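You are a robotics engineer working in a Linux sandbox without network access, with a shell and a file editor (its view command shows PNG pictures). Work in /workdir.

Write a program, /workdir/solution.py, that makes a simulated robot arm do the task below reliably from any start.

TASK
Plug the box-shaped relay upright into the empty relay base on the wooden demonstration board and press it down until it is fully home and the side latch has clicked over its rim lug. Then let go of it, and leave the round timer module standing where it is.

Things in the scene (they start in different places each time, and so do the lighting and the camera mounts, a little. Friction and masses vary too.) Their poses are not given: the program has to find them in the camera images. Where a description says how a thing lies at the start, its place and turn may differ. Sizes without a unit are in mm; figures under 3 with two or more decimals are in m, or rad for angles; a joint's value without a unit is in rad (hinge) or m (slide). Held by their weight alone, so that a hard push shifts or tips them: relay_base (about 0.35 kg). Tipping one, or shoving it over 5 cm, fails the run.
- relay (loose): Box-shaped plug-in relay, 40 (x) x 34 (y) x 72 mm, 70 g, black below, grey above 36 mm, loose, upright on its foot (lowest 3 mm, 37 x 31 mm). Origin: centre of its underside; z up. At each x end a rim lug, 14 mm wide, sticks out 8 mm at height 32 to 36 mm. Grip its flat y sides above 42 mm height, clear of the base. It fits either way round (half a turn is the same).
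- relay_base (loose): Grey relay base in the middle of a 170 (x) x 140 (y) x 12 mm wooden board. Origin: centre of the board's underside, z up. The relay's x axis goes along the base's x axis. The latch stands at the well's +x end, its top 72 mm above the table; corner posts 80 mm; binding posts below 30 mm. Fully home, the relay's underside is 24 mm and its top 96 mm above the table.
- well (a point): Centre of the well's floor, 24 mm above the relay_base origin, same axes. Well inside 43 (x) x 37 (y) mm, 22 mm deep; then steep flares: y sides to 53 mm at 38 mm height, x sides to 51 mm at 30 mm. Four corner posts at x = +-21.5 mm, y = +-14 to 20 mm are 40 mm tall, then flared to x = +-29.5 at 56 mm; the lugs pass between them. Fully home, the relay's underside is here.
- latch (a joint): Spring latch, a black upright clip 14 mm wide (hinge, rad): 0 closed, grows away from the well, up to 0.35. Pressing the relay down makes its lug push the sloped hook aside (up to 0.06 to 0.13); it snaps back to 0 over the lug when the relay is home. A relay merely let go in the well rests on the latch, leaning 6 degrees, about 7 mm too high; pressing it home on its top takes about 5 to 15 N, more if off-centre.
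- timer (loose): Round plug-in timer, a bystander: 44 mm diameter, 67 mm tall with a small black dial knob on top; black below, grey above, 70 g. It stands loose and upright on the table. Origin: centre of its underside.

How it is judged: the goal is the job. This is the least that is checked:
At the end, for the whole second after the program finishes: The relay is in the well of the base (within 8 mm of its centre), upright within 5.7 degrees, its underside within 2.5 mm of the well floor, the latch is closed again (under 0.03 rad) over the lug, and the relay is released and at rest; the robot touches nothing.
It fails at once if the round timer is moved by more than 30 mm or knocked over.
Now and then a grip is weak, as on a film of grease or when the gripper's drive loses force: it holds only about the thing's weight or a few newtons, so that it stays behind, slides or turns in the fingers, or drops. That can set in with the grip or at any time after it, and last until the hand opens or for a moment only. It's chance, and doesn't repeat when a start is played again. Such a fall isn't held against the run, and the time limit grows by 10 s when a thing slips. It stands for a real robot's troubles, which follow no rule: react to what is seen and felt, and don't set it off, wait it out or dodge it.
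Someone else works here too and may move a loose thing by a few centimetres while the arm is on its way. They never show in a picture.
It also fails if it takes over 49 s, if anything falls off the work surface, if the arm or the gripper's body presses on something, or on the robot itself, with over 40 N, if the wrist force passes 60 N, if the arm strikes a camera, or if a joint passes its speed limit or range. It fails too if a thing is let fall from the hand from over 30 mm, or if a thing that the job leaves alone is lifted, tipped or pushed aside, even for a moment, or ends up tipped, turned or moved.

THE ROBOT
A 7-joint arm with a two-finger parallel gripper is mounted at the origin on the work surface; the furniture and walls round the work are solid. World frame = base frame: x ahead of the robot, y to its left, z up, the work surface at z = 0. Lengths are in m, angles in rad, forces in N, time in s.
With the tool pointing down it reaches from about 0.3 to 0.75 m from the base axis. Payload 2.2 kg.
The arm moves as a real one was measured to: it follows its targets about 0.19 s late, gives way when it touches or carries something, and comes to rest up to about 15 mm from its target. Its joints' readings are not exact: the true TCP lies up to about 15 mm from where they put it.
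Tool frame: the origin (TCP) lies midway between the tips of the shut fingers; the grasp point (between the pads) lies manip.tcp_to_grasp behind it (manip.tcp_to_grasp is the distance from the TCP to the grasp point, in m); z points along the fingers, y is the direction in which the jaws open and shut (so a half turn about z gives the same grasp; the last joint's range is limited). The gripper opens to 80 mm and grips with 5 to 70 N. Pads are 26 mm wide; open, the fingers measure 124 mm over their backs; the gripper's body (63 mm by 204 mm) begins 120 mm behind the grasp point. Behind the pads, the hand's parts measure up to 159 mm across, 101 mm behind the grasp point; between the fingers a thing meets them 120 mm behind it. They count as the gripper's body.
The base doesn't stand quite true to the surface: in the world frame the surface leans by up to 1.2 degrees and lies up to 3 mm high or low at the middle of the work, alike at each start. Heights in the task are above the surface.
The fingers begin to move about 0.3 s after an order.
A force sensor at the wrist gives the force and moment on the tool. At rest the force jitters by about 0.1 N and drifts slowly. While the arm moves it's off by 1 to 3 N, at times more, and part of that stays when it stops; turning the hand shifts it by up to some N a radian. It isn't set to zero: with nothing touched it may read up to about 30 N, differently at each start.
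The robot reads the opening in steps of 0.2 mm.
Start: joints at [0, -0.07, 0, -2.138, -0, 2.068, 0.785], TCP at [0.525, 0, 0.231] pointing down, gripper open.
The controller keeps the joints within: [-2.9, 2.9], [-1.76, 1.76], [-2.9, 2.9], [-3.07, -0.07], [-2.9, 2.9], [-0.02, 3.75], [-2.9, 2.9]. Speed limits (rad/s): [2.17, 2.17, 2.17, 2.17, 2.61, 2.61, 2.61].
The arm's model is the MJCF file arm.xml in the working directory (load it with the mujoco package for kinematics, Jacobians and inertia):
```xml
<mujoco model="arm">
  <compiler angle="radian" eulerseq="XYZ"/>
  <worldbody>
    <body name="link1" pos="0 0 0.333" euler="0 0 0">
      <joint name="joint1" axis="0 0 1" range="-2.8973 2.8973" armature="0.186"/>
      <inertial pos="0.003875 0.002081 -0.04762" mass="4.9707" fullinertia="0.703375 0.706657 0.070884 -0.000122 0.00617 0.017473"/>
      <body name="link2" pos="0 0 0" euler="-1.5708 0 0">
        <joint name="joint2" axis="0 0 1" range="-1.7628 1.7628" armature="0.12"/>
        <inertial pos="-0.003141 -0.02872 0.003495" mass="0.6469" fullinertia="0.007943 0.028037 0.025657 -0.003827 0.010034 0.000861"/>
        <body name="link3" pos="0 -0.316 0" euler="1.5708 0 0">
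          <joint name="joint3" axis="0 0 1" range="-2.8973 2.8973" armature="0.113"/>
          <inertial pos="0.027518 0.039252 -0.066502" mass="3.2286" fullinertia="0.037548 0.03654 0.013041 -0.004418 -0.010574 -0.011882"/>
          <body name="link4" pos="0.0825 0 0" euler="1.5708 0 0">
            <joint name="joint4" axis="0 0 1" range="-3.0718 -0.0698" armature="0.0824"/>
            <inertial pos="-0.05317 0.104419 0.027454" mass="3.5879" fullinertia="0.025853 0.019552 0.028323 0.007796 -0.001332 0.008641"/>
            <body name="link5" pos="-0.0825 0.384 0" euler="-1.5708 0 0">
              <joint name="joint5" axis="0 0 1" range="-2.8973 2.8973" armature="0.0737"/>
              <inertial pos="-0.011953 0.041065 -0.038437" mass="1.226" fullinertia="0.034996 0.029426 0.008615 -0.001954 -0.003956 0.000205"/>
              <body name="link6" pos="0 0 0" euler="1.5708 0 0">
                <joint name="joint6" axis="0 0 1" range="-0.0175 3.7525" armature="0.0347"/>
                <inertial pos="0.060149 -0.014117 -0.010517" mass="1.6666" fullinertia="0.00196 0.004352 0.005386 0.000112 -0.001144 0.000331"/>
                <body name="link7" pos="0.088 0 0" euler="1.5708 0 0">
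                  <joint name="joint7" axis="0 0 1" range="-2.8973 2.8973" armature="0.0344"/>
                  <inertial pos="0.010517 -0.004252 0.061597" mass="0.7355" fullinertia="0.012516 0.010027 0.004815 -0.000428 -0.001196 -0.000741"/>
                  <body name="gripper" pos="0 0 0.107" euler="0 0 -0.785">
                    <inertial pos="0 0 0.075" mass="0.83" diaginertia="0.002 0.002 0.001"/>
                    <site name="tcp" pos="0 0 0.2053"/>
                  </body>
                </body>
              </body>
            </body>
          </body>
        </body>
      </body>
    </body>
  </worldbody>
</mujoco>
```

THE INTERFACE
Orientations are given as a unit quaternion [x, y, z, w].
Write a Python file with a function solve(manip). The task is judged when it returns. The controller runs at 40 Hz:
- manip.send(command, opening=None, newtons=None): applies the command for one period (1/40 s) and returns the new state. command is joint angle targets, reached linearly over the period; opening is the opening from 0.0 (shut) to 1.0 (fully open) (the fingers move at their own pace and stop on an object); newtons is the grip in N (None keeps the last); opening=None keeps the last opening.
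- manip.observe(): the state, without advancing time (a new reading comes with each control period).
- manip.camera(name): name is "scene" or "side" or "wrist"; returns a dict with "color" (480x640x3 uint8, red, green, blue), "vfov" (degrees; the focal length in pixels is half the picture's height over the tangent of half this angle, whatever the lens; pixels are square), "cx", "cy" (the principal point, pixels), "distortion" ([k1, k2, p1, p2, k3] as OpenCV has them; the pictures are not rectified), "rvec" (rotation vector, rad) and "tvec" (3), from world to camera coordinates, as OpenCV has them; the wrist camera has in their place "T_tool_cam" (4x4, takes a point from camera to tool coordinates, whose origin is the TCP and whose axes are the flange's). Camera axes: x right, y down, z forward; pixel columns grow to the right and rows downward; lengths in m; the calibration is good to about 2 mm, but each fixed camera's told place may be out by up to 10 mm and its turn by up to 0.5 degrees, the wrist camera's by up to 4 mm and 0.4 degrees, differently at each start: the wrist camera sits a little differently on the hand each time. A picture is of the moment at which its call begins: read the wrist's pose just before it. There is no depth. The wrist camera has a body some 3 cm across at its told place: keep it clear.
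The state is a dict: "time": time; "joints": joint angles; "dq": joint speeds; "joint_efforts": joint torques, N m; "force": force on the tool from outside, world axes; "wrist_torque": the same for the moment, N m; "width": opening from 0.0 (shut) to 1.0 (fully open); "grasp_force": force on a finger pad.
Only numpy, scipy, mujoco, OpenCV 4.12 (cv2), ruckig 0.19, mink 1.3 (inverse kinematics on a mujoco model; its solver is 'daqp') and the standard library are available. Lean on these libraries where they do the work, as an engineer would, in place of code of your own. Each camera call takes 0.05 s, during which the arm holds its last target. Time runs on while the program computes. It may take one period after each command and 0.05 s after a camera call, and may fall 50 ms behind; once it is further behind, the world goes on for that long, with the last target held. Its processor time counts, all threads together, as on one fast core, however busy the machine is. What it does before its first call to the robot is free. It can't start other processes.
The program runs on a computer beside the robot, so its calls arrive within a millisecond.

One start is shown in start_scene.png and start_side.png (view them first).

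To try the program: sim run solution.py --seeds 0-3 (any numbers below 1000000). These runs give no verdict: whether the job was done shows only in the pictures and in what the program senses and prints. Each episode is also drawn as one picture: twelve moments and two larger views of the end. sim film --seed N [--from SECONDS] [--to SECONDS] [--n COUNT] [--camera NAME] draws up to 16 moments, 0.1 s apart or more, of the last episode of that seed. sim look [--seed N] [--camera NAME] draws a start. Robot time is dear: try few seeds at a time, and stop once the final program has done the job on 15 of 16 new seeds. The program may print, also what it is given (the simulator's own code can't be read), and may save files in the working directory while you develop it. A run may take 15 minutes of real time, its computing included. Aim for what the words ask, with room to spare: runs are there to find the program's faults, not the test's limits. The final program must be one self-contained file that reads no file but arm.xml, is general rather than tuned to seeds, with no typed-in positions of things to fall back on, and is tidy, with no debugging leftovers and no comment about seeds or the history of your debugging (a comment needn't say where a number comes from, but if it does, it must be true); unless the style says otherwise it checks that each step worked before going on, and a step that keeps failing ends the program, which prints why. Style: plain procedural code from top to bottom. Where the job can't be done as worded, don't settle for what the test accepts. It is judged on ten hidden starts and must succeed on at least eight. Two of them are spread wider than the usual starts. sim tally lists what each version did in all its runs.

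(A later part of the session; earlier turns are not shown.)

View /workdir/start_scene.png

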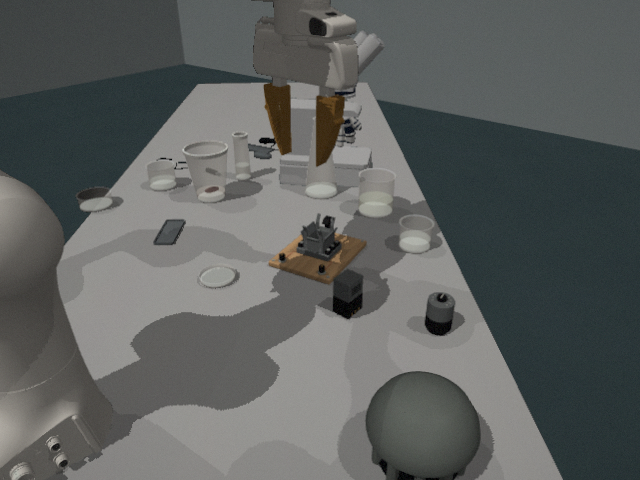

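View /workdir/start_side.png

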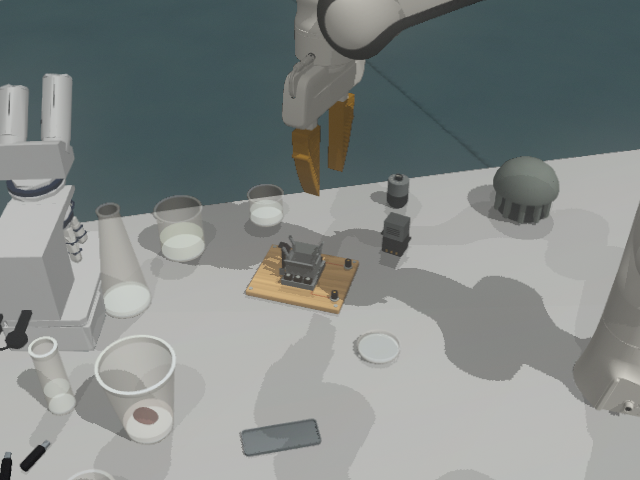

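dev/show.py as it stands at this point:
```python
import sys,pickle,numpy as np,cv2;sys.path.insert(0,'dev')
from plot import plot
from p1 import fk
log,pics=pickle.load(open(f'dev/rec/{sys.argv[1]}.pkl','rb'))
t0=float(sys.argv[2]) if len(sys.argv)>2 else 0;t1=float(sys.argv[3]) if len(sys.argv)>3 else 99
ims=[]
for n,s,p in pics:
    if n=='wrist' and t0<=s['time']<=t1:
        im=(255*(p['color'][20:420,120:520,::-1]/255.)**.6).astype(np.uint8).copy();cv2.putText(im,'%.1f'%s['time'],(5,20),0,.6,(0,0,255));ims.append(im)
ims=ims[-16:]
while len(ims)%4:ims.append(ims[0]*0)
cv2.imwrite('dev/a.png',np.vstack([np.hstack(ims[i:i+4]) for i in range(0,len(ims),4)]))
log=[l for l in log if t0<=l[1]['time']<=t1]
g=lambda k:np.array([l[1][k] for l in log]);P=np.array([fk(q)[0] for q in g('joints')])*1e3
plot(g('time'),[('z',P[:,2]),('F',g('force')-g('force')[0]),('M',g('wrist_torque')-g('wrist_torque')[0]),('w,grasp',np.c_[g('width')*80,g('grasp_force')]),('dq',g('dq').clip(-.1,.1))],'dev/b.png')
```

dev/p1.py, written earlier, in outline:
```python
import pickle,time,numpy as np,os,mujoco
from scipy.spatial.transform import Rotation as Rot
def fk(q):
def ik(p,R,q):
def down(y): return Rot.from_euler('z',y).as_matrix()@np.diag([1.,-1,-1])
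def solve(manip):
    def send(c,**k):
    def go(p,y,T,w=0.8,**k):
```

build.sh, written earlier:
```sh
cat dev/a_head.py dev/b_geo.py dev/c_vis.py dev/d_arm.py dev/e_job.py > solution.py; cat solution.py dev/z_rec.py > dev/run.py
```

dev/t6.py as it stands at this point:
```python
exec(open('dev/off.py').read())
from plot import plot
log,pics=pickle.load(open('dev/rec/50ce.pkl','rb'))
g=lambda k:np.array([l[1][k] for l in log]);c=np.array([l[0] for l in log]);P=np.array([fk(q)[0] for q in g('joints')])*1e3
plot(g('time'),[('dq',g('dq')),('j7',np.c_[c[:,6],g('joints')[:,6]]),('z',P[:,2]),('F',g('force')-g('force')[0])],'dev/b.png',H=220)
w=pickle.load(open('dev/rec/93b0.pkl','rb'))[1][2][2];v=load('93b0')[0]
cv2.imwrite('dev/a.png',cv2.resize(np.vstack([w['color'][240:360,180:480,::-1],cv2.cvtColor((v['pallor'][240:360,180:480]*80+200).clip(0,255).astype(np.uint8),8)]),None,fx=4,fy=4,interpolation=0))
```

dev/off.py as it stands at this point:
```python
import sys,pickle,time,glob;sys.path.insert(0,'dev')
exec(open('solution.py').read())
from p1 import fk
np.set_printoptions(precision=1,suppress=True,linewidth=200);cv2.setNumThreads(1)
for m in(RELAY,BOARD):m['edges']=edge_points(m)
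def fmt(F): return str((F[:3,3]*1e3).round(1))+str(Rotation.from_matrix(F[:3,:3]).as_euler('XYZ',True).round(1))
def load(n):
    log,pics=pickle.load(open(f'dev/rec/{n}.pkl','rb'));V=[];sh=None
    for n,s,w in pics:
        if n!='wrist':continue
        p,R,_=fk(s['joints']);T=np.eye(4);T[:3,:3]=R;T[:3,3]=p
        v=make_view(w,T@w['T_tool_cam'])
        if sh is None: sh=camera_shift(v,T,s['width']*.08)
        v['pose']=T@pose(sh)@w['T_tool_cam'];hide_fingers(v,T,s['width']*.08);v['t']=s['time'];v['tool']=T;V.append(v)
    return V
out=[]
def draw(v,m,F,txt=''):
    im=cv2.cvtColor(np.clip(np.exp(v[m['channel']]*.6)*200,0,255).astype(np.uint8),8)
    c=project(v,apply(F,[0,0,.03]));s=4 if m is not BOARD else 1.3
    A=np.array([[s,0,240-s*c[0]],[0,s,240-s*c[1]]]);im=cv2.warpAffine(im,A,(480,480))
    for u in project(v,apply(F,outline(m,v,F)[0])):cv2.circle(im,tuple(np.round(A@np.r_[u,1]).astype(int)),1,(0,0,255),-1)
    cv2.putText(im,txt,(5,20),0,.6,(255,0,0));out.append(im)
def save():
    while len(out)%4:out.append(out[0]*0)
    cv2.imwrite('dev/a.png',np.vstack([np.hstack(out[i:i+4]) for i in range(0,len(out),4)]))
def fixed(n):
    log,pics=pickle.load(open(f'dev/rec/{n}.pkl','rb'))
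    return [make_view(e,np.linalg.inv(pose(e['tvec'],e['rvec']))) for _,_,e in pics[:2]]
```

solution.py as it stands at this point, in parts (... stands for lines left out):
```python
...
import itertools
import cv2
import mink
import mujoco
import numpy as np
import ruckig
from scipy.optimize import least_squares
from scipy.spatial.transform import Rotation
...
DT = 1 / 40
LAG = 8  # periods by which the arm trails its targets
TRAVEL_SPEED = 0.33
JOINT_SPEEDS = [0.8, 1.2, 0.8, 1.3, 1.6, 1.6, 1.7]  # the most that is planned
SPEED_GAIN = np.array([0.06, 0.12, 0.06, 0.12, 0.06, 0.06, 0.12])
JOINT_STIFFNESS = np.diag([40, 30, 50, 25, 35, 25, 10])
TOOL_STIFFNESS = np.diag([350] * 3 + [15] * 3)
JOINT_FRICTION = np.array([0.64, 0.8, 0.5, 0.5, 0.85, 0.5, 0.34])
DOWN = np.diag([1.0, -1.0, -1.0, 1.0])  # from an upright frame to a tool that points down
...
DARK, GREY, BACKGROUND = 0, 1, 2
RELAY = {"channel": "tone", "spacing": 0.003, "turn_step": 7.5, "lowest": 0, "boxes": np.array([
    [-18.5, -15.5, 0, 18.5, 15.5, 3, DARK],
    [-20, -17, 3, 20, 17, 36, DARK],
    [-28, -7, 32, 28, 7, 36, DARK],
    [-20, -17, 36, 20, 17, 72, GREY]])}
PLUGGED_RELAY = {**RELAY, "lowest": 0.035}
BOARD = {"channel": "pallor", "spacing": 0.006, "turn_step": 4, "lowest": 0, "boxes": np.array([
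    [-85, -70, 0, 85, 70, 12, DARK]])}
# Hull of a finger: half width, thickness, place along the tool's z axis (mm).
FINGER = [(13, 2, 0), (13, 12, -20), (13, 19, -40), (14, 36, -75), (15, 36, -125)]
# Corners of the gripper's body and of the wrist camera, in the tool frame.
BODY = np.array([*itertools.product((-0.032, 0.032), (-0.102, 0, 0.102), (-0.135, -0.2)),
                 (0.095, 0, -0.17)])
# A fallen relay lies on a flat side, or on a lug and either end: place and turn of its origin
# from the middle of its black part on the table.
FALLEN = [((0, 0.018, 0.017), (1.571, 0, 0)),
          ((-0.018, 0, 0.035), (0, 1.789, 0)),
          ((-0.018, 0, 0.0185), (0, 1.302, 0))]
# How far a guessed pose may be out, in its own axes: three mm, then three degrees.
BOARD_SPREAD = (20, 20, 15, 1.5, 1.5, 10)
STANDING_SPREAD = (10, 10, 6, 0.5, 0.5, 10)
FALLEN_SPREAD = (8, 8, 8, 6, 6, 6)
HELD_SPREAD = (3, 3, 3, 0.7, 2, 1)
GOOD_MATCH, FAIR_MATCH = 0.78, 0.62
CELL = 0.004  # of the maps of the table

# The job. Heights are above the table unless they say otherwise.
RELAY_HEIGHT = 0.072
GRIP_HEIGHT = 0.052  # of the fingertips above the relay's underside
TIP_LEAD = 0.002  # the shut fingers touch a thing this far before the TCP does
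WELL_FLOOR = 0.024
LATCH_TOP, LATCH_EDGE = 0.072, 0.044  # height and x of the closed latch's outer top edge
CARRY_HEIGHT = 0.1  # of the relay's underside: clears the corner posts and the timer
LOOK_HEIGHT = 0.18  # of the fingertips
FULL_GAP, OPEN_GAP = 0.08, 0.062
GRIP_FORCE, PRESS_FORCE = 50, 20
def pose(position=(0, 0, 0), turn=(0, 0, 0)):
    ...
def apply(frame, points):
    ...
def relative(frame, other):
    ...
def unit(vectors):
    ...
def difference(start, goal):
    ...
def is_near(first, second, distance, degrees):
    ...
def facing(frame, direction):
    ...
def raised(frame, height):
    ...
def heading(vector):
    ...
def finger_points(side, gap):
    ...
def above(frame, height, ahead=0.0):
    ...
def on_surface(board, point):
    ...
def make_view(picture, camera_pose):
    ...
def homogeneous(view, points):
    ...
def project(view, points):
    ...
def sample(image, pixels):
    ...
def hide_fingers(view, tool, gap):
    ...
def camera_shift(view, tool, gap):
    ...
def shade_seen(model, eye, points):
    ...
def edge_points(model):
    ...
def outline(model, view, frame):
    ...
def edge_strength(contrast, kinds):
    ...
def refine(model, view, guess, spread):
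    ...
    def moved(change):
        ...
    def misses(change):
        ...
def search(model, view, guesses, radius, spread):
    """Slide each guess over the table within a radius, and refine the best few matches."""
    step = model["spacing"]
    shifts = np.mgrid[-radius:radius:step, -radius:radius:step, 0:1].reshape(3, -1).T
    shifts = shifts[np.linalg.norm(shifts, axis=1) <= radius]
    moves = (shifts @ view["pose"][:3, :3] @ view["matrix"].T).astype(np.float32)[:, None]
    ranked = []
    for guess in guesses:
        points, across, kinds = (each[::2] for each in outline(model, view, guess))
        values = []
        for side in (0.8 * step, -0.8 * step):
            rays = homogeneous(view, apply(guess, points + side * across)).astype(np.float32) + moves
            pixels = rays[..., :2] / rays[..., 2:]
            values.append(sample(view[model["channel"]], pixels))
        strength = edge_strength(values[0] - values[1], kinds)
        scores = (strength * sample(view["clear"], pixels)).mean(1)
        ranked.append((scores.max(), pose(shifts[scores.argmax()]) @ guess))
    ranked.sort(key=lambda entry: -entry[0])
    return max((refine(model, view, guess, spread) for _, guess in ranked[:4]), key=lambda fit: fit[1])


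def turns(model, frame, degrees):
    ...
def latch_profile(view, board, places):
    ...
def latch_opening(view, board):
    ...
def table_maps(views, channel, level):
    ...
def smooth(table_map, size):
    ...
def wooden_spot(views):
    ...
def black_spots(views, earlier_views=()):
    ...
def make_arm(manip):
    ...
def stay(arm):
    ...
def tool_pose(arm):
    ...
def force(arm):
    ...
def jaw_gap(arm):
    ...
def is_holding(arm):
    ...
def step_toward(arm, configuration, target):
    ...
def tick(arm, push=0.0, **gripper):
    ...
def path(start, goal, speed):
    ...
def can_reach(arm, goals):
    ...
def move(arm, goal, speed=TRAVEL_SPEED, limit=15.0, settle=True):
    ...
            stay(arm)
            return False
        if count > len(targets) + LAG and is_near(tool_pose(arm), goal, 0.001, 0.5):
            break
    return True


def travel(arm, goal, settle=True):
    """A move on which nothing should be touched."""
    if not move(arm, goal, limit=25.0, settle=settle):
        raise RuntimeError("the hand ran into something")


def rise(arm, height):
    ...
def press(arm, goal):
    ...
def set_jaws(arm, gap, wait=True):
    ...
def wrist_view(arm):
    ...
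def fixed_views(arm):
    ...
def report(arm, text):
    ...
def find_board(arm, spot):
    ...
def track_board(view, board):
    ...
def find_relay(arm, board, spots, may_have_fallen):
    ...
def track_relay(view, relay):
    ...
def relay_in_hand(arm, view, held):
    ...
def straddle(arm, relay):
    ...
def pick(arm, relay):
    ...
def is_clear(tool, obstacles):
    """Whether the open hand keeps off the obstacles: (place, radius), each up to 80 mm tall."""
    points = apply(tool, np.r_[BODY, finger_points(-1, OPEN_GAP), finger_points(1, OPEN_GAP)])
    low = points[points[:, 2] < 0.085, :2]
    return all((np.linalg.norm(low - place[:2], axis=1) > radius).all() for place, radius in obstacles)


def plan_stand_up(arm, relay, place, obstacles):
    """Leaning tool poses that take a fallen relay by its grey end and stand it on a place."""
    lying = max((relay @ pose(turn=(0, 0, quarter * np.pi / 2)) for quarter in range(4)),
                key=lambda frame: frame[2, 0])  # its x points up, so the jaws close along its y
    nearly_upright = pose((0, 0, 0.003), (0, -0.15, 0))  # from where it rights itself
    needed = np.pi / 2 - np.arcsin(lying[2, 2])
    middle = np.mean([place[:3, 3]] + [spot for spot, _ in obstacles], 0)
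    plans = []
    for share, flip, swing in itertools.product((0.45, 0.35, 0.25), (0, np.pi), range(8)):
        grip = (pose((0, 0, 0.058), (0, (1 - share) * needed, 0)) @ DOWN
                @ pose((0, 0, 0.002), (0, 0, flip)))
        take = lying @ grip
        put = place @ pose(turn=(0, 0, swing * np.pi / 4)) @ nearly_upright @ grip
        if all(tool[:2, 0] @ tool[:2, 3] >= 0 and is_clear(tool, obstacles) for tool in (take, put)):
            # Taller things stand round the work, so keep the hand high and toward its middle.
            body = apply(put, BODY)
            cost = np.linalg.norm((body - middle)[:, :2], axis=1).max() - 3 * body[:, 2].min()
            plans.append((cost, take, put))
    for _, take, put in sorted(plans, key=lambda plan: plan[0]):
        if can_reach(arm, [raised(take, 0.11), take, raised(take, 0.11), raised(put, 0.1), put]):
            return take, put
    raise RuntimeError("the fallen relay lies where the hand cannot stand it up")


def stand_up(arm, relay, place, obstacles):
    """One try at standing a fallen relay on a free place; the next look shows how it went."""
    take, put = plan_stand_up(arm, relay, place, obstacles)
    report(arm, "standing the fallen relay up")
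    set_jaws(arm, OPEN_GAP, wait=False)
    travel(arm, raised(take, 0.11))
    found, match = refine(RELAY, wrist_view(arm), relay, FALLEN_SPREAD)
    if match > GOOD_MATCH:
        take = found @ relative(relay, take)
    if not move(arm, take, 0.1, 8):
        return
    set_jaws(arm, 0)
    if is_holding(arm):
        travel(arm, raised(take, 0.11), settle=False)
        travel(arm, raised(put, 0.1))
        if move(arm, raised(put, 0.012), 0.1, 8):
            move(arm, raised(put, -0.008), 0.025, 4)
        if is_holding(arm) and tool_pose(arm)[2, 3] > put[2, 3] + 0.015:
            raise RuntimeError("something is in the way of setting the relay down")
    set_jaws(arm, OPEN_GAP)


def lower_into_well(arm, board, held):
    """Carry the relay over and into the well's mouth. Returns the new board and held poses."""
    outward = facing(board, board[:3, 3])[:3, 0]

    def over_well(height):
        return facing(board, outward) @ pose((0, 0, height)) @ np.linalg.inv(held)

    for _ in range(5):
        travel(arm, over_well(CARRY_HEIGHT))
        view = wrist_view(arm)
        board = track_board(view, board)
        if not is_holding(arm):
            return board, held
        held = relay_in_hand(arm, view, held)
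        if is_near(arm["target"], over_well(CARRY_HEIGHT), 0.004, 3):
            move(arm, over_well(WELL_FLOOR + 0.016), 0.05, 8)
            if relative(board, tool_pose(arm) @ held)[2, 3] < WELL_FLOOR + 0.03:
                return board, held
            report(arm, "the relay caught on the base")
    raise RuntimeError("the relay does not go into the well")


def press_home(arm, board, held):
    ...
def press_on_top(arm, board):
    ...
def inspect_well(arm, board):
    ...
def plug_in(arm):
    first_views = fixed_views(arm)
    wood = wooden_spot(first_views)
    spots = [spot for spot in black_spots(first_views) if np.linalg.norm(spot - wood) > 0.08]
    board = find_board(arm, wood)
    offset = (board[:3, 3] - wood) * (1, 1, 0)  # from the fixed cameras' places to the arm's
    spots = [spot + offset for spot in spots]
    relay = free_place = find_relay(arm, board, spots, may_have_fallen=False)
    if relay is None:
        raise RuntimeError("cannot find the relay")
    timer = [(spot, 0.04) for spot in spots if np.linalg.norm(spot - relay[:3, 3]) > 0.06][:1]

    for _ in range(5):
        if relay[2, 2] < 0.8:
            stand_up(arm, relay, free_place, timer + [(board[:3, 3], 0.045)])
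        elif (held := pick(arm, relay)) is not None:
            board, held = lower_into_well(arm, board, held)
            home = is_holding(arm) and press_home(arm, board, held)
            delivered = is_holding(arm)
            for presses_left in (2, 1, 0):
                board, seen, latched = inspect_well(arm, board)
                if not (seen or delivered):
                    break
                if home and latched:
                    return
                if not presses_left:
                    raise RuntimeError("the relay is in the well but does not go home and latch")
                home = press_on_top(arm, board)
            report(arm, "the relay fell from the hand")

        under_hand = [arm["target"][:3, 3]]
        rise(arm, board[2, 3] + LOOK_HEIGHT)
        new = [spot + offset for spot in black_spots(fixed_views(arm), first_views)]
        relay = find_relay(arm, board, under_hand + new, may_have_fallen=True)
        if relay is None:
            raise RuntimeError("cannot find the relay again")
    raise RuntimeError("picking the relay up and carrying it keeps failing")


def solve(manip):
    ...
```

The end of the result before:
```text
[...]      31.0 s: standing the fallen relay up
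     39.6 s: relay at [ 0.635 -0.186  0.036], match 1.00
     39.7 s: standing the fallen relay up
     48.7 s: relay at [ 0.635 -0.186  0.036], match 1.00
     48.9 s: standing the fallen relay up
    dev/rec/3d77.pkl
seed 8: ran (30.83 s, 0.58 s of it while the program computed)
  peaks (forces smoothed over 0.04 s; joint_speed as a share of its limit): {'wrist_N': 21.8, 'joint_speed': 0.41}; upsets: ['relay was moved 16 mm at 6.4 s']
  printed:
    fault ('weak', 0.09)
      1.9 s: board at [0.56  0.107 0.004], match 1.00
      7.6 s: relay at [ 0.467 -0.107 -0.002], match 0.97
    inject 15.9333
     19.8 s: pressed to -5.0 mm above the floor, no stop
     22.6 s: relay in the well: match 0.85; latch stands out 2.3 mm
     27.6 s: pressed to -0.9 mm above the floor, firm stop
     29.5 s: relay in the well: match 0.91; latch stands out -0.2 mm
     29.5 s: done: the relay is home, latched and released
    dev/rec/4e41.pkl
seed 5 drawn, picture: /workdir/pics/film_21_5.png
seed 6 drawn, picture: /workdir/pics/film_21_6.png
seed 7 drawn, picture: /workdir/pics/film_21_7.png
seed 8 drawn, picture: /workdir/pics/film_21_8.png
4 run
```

```bash
cd /workdir; python dev/show.py f51f 12; cp dev/a.png dev/c.png; python dev/show.py e7b3 14; cp dev/a.png dev/d.png; python dev/show.py 3d77 26 45; python -c "
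import cv2,numpy as np
cv2.imwrite('dev/a.png',np.vstack([cv2.imread(f'dev/{n}.png') for n in 'cda']))"; sim film --seed 7 --from 31 --to 38 --n 6 --camera scene
```

View /workdir/dev/a.png

View /workdir/dev/b.png

```text
picture: /workdir/pics/part_1_7.png
```

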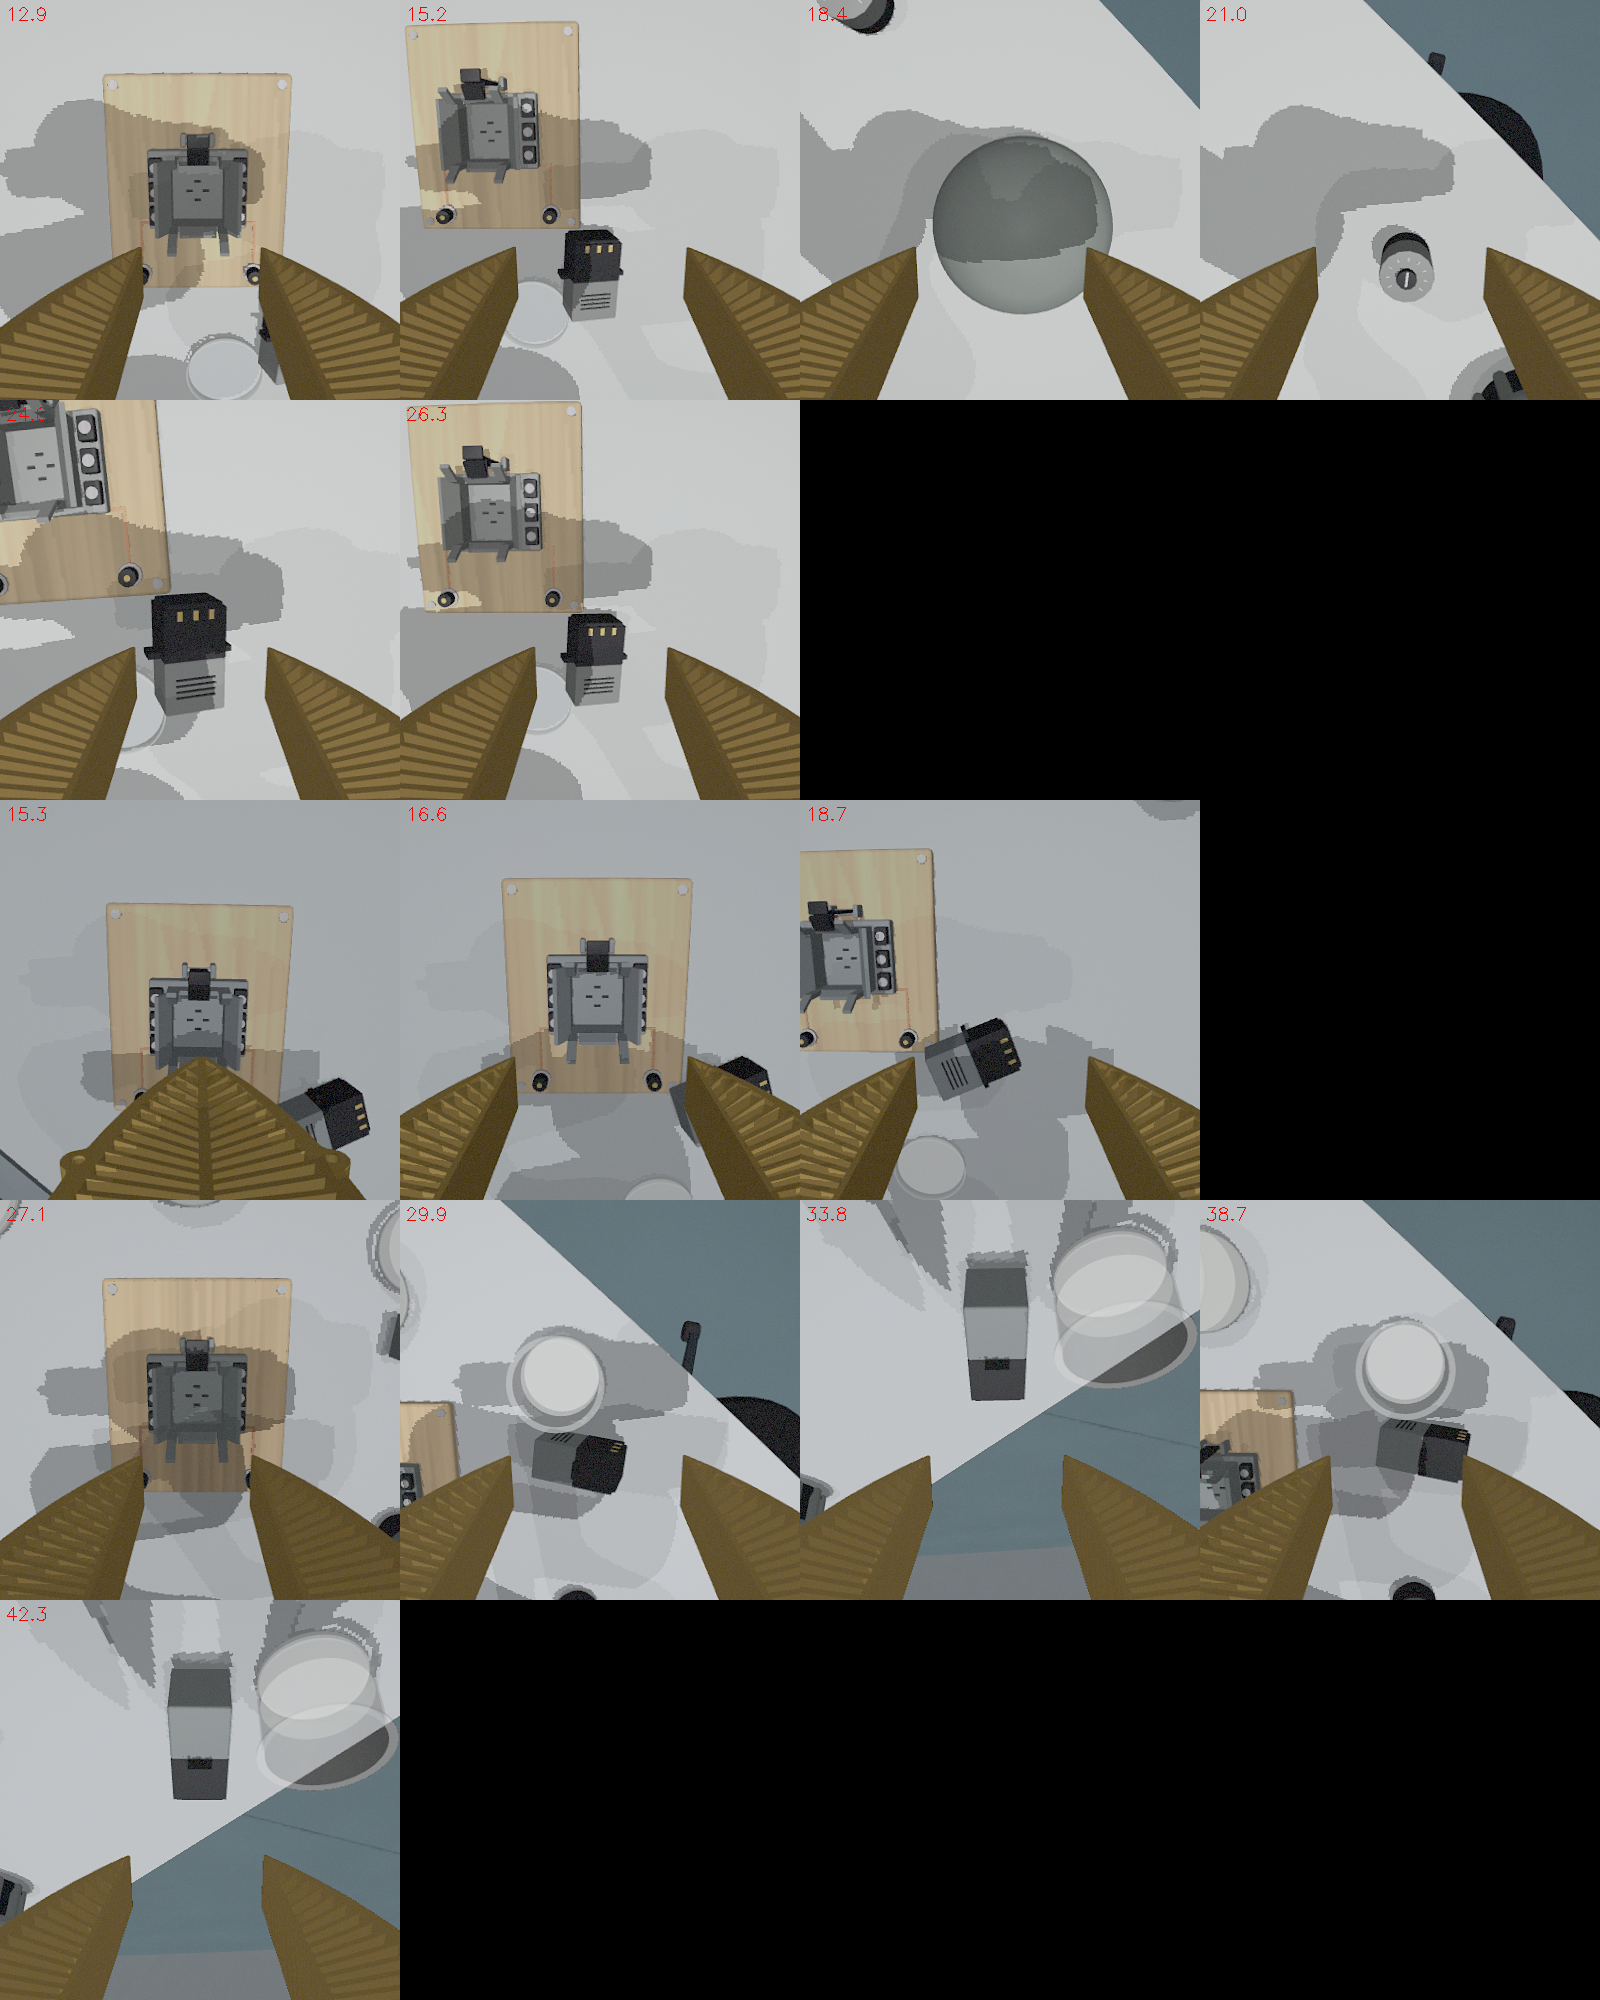

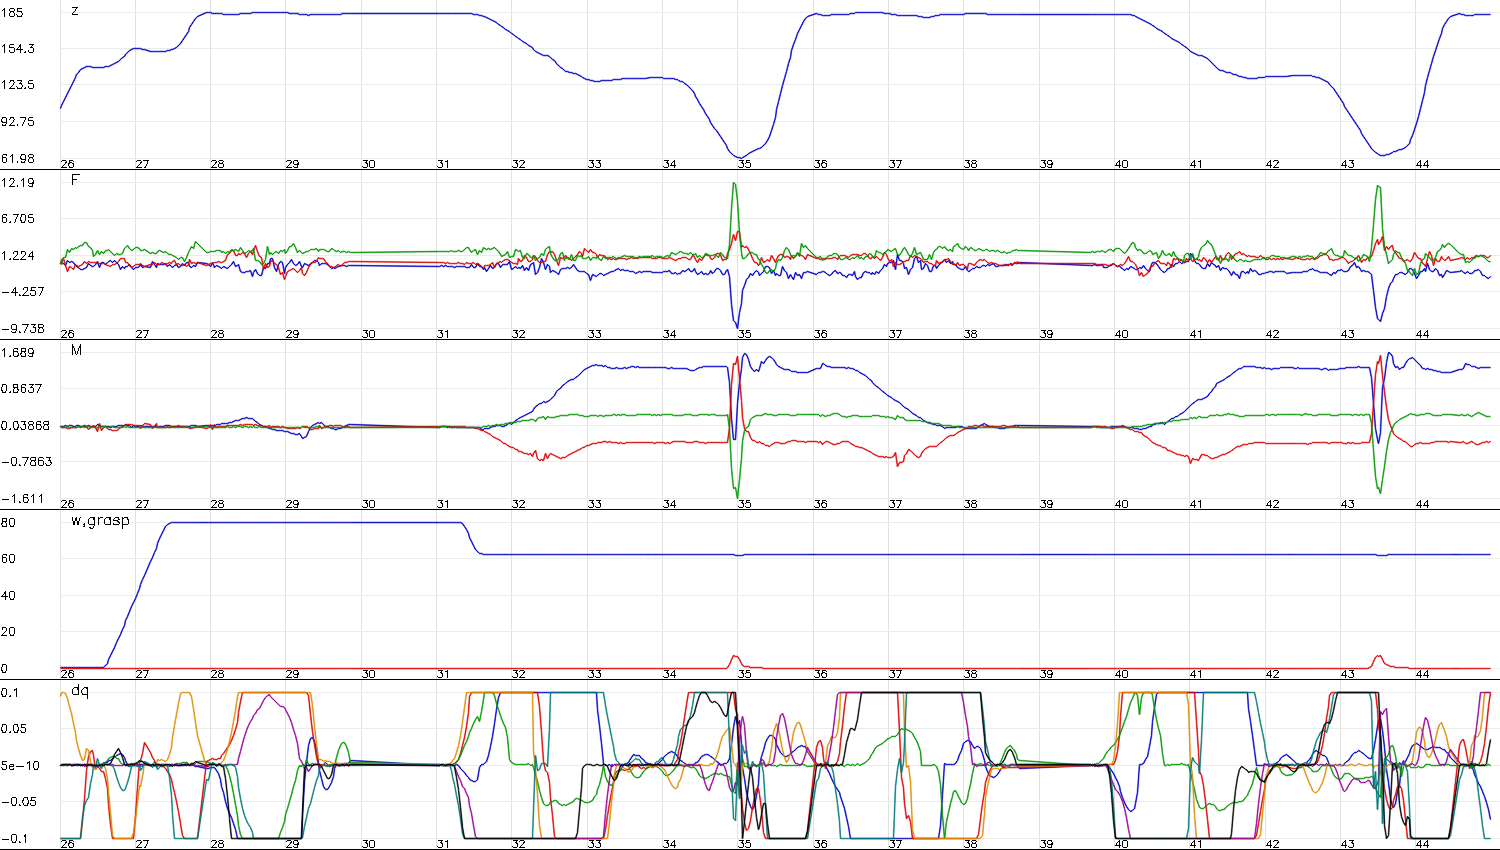

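```bash
cd /workdir; cat > dev/t8.py <<'E'
exec(open('dev/off.py').read())
from p1 import Q0
class Mn:
    q=Q0
    def observe(s): return dict(joints=s.q,time=0)
for n,idx in(('f51f',(-1,-5)),('e7b3',(-1,))):
  V=load(n);FV=fixed(n);wood=wooden_spot(FV);log,pics=pickle.load(open(f'dev/rec/{n}.pkl','rb'))
  b,q=search(BOARD,V[0],turns(BOARD,pose(wood),90),.08,BOARD_SPREAD);b=facing(b,b[:3,3]);off=(b[:3,3]-wood)*(1,1,0)
  S=[s+off for s in black_spots(FV) if np.linalg.norm(s-wood)>.08];print(np.array(S)*1e3)
  place=pose({'f51f':(.433,-.144,-.004),'e7b3':(.415,-.2,-.005)}[n])
  timer=[(s,.04) for s in S if np.linalg.norm(s-place[:3,3])>.06][:1];obs=timer+[(b[:3,3],.045)]
  for i in idx[::-1]:
    v=V[i];g=on_surface(b,apply(v['tool'],[-.035,0,.18]))
    fits=[search(RELAY,v,[f@pose(*r) for f in turns(RELAY,g,180)],.05,FALLEN_SPREAD) for r in FALLEN];print([round(f[1],2) for f in fits],[round(refine(RELAY,v,f[0],FALLEN_SPREAD)[1],2) for f in fits])
  r=max(fits,key=lambda f:f[1])[0];m=Mn();arm=make_arm(m);m.q=log[-1][1]['joints'];stay(arm)
  _c=can_reach
  def can_reach(arm,goals):
    o=[_c(arm,goals[:k+1]) for k in range(len(goals))];print(o,fmt(goals[1]@DOWN),fmt(goals[-1]@DOWN));return o[-1]
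  try: plan_stand_up(arm,r,place,obs)
  except RuntimeError as e: print(e)
  can_reach=_c
E
python dev/t8.py
```

```text
[[ 437.9 -144.9   10. ]
 [ 445.9 -292.9   10. ]
 [ 233.9 -380.9   10. ]
 [ 285.9 -360.9   10. ]
 [ 617.9   39.1   10. ]]
[np.float64(0.64), np.float64(0.57), np.float64(0.47)] [np.float64(0.65), np.float64(0.76), np.float64(0.63)]
[np.float64(0.75), np.float64(0.44), np.float64(0.36)] [np.float64(1.0), np.float64(0.38), np.float64(0.4)]
[False, False, False, False, False] [394.6  39.4  17.7][  5.3 -42.8  -7.1] [ 425.9 -151.1   54.9][-33.2  28.7  53.7]
[False, False, False, False, False] [394.6  39.4  17.7][  5.3 -42.8  -7.1] [ 423.  -144.    54.9][-0.  42.8  0. ]
[False, False, False, False, False] [394.6  39.4  17.7][  5.3 -42.8  -7.1] [ 425.9 -136.9   54.9][ 33.2  28.7 -53.7]
[False, False, False, False, False] [394.6  39.4  17.7][  5.3 -42.8  -7.1] [ 433.  -134.    54.9][ 42.8   0.  -90. ]
[False, False, False, False, False] [394.4  39.5  17.5][  6.7 -33.5  -6.3] [ 425.8 -151.2   55.1][-42.3  33.9  58.5]
[False, False, False, False, False] [394.4  39.5  17.5][  6.7 -33.5  -6.3] [ 422.8 -144.    55.1][-0.  52.1  0. ]
[False, False, False, False, False] [394.4  39.5  17.5][  6.7 -33.5  -6.3] [ 425.8 -136.8   55.1][ 42.3  33.9 -58.5]
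[False, False, False, False, False] [394.1  39.5  17.4][  7.8 -24.2  -5.7] [ 425.6 -151.4   55.4][-52.4  38.4  64.5]
[False, False, False, False, False] [394.1  39.5  17.4][  7.8 -24.2  -5.7] [ 422.6 -144.    55.4][-0.  61.5  0. ]
[False, False, False, False, False] [394.1  39.5  17.4][  7.8 -24.2  -5.7] [ 425.6 -136.6   55.4][ 52.4  38.4 -64.5]
the fallen relay lies where the hand cannot stand it up
[[ 467.8 -310.8   10. ]
 [ 419.8 -190.8   10. ]
 [ 235.8 -378.8   10. ]
 [ 291.8 -366.8   10. ]]
[np.float64(1.0), np.float64(0.48), np.float64(0.99)] [np.float64(1.0), np.float64(0.44), np.float64(0.99)]
[False, False, False, False, False] [485.2  60.   26.5][-35.1 -12.8 -79.6] [ 408.  -207.    53.7][-27.6  24.9  51.2]
[False, False, False, False, False] [485.2  60.   26.5][-35.1 -12.8 -79.6] [ 405.1 -200.    53.7][-0.  36.5  0. ]
[False, False, False, False, False] [485.1  60.3  26.3][-26.9 -11.2 -77.9] [ 407.9 -207.1   53.9][-35.   29.8  54.6]
[False, False, False, False, False] [485.2  60.   26.5][-35.1 -12.8 -79.6] [ 408.  -193.    53.7][ 27.6  24.9 -51.2]
[False, False, False, False, False] [485.1  60.3  26.3][-26.9 -11.2 -77.9] [ 404.9 -200.    53.9][-0.  44.7  0. ]
[False, False, False, False, False] [485.2  60.   26.5][-35.1 -12.8 -79.6] [ 415.  -190.1   53.7][ 36.5   0.  -90. ]
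[True, False, False, False, False] [485.1  60.5  26.2][-18.8  -9.4 -76.5] [ 407.7 -207.3   54.1][-43.1  34.3  58.9]
[False, False, False, False, False] [485.1  60.3  26.3][-26.9 -11.2 -77.9] [ 407.9 -192.9   53.9][ 35.   29.8 -54.6]
[True, False, False, False, False] [485.1  60.5  26.2][-18.8  -9.4 -76.5] [ 404.7 -200.    54.1][-0.  52.9  0. ]
[False, False, False, False, False] [485.1  60.3  26.3][-26.9 -11.2 -77.9] [ 415.  -189.9   53.9][ 44.7   0.  -90. ]
[True, False, False, False, False] [485.1  60.5  26.2][-18.8  -9.4 -76.5] [ 407.7 -192.7   54.1][ 43.1  34.3 -58.9]
[True, False, False, False, False] [485.1  60.5  26.2][-18.8  -9.4 -76.5] [ 415.  -189.7   54.1][ 52.9  -0.  -90. ]
the fallen relay lies where the hand cannot stand it up
```

```bash
cd /workdir; python - <<'E'
exec(open('dev/ed.py').read())
ed('a_head','(-0.102, 0, 0.102), (-0.135, -0.2)),\n                 (0.095','np.linspace(-0.102, 0.102, 5),\n                                    (-0.135, -0.2)), (0.095','# Corners of the gripper','# Points on the gripper','body and of the wrist','body and the wrist','0.78, 0.62','0.8, 0.68')
ed('c_vis','''    return max((refine(model, view, guess, spread) for _, guess in ranked[:4]), key=lambda fit: fit[1])
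''','''    fits = [refine(model, view, guess, spread) for _, guess in ranked[:4]]
    fits += [refine(model, view, frame, spread) for frame, match in fits if 0.4 < match < 0.9]
    return max(fits, key=lambda fit: fit[1])
''')
ed('e_job','''    """Whether the open hand keeps off the obstacles: (place, radius), each up to 80 mm tall."""
''','''    """Whether the hand keeps off the table and the obstacles (place, radius), 80 mm tall."""
    if apply(tool, BODY)[:, 2].min() < 0.06:
        return False
''','''    for share, flip, swing in itertools.product((0.45, 0.35, 0.25), (0, np.pi), range(8)):''','''    for share, flip in itertools.product((0.45, 0.35, 0.25, 0.15), (0, np.pi)):''',
'''        put = place @ pose(turn=(0, 0, swing * np.pi / 4)) @ nearly_upright @ grip
        if all(tool[:2, 0] @ tool[:2, 3] >= 0 and is_clear(tool, obstacles) for tool in (take, put)):
            # Taller things stand round the work, so keep the hand high and toward its middle.
            body = apply(put, BODY)
            cost = np.linalg.norm((body - middle)[:, :2], axis=1).max() - 3 * body[:, 2].min()
            plans.append((cost, take, put))
    for _, take, put in sorted(plans, key=lambda plan: plan[0]):
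        if can_reach(arm, [raised(take, 0.11), take, raised(take, 0.11), raised(put, 0.1), put]):
''','''        if not (is_clear(take, obstacles) and can_reach(arm, [raised(take, 0.11), take])):
            continue
        for swing in np.radians(np.arange(0, 360, 30)):
            put = place @ pose(turn=(0, 0, swing)) @ nearly_upright @ grip
            # Taller things stand round the work, so keep the hand high and toward its middle.
            body = apply(put, BODY)
            cost = np.linalg.norm((body - middle)[:, :2], axis=1).max() - 3 * body[:, 2].min()
            plans.append((cost + 0.02 * abs(heading(put[:, 0]) - heading(take[:, 0])), take, put))
    for _, take, put in sorted(plans, key=lambda plan: plan[0]):
        if is_clear(put, obstacles) and can_reach(arm, [raised(take, 0.11), raised(put, 0.1), put]):
''','''    if not move(arm, take, 0.1, 8):
        return
''','''    if not move(arm, take, 0.1, 8) and tool_pose(arm)[2, 3] > take[2, 3] + 0.012:
        rise(arm, LOOK_HEIGHT)
        raise RuntimeError("something beside the fallen relay keeps the fingers from it")
''','''                if not (seen or delivered):
                    break
''','''                if not (seen or delivered or home):
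                    break
''','travel(arm, over_well(CARRY_HEIGHT))','travel(arm, over_well(CARRY_HEIGHT), speed=0.22)')
ed('d_arm','def travel(arm, goal, settle=True):','def travel(arm, goal, speed=TRAVEL_SPEED, settle=True):','move(arm, goal, limit=25.0, settle=settle)','move(arm, goal, speed, 25, settle)')
E
sh dev/build.sh; python dev/t8.py | grep -v '^ \[\|^\[\['; cat > dev/t9.py <<'E'
exec(open('dev/off.py').read())
for f in sorted(glob.glob('dev/rec/*')):
    n=f[8:12];V=load(n);FV=fixed(n);wood=wooden_spot(FV)
    b,q=search(BOARD,V[0],turns(BOARD,pose(wood),90),.08,BOARD_SPREAD);b=facing(b,b[:3,3]);off=(b[:3,3]-wood)*(1,1,0)
    S=[s+off for s in black_spots(FV) if np.linalg.norm(s-wood)>.08]
    print(n,[['%.2f'%search(RELAY,v,turns(RELAY,on_surface(b,s),90),.075,STANDING_SPREAD)[1] for s in S[:2]] for v in V[1:4]])
E
python dev/t9.py
```

```text
[np.float64(0.65), np.float64(0.76), np.float64(0.63)] [np.float64(0.66), np.float64(0.75), np.float64(0.59)]
[np.float64(1.0), np.float64(0.73), np.float64(0.36)] [np.float64(1.0), np.float64(0.71), np.float64(0.4)]
[False, False] [394.4  41.5  17.3][ 13.1 -34.9 -10.4] [394.4  41.5  17.3][ 13.1 -34.9 -10.4]
[False, False] [394.4  41.5  17.3][ 13.1 -34.9 169.6] [394.4  41.5  17.3][ 13.1 -34.9 169.6]
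[False, False] [394.1  41.6  17.2][ 14.9 -25.8  -9.4] [394.1  41.6  17.2][ 14.9 -25.8  -9.4]
[False, False] [394.1  41.6  17.2][ 14.9 -25.8 170.6] [394.1  41.6  17.2][ 14.9 -25.8 170.6]
[True, True] [393.8  41.7  17.1][ 16.5 -16.7  -8.8] [393.8  41.7  17.1][ 16.5 -16.7  -8.8]
[True, False] [393.8  41.7  17.1][ 16.5 -16.7 171.2] [393.8  41.7  17.1][ 16.5 -16.7 171.2]
the fallen relay lies where the hand cannot stand it up
[np.float64(1.0), np.float64(0.48), np.float64(0.99)] [np.float64(1.0), np.float64(0.5), np.float64(0.99)]
[False, False] [485.2  60.   26.5][-35.1 -12.8 -79.6] [485.2  60.   26.5][-35.1 -12.8 -79.6]
[True, True] [485.2  60.   26.5][-35.1 -12.8 100.4] [485.2  60.   26.5][-35.1 -12.8 100.4]
[False, False] [485.1  60.3  26.3][-26.9 -11.2 -77.9] [485.1  60.3  26.3][-26.9 -11.2 -77.9]
[True, True] [485.1  60.3  26.3][-26.9 -11.2 102.1] [485.1  60.3  26.3][-26.9 -11.2 102.1]
[True, False] [485.1  60.5  26.2][-18.8  -9.4 -76.5] [485.1  60.5  26.2][-18.8  -9.4 -76.5]
[True, True] [485.1  60.5  26.2][-18.8  -9.4 103.5] [485.1  60.5  26.2][-18.8  -9.4 103.5]
[True, True] [485.   60.8  26.1][-10.7  -7.4 -75.3] [485.   60.8  26.1][-10.7  -7.4 -75.3]
[True, True] [485.   60.8  26.1][-10.7  -7.4 104.7] [485.   60.8  26.1][-10.7  -7.4 104.7]
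[True, False, False] [ 410.1 -208.5  153.7][ -32.7   17.3 -114.9] [ 410.1 -208.5   53.7][ -32.7   17.3 -114.9]
[True, False, False] [ 406.5 -204.9  153.7][ -20.3   31.  -144.3] [ 406.5 -204.9   53.7][ -20.3   31.  -144.3]
[True, True, True] [ 406.5 -195.1  153.7][ 20.3  31.  144.3] [ 406.5 -195.1   53.7][ 20.3  31.  144.3]
35d0 [['0.33', '0.77'], ['0.78', '0.41'], ['0.90', '0.58']]
3d77 [['1.00', '0.00'], ['0.93', '0.00'], ['1.00', '0.00']]
4e41 [['0.00', '0.99'], ['0.30', '0.00'], ['0.00', '0.97']]
50ce [['0.97', '0.58'], ['0.98', '0.46'], ['1.00', '0.48']]
6164 [['0.99', '0.00'], ['0.90', '0.00'], ['0.78', '0.03']]
6bd9 [['1.00', '0.38'], ['0.94', '0.39'], ['1.00', '0.71']]
93b0 [['0.09', '0.45'], ['0.97', '0.29'], ['0.99', '0.00']]
bf77 [['0.00', '0.00'], ['0.70', '0.69'], ['0.85', '0.52']]
e7b3 [['0.00', '0.00'], ['0.46', '0.11'], ['0.56', '0.95']]
f51f [['0.99', '0.00'], ['0.98', '0.40'], ['0.98', '0.07']]
```

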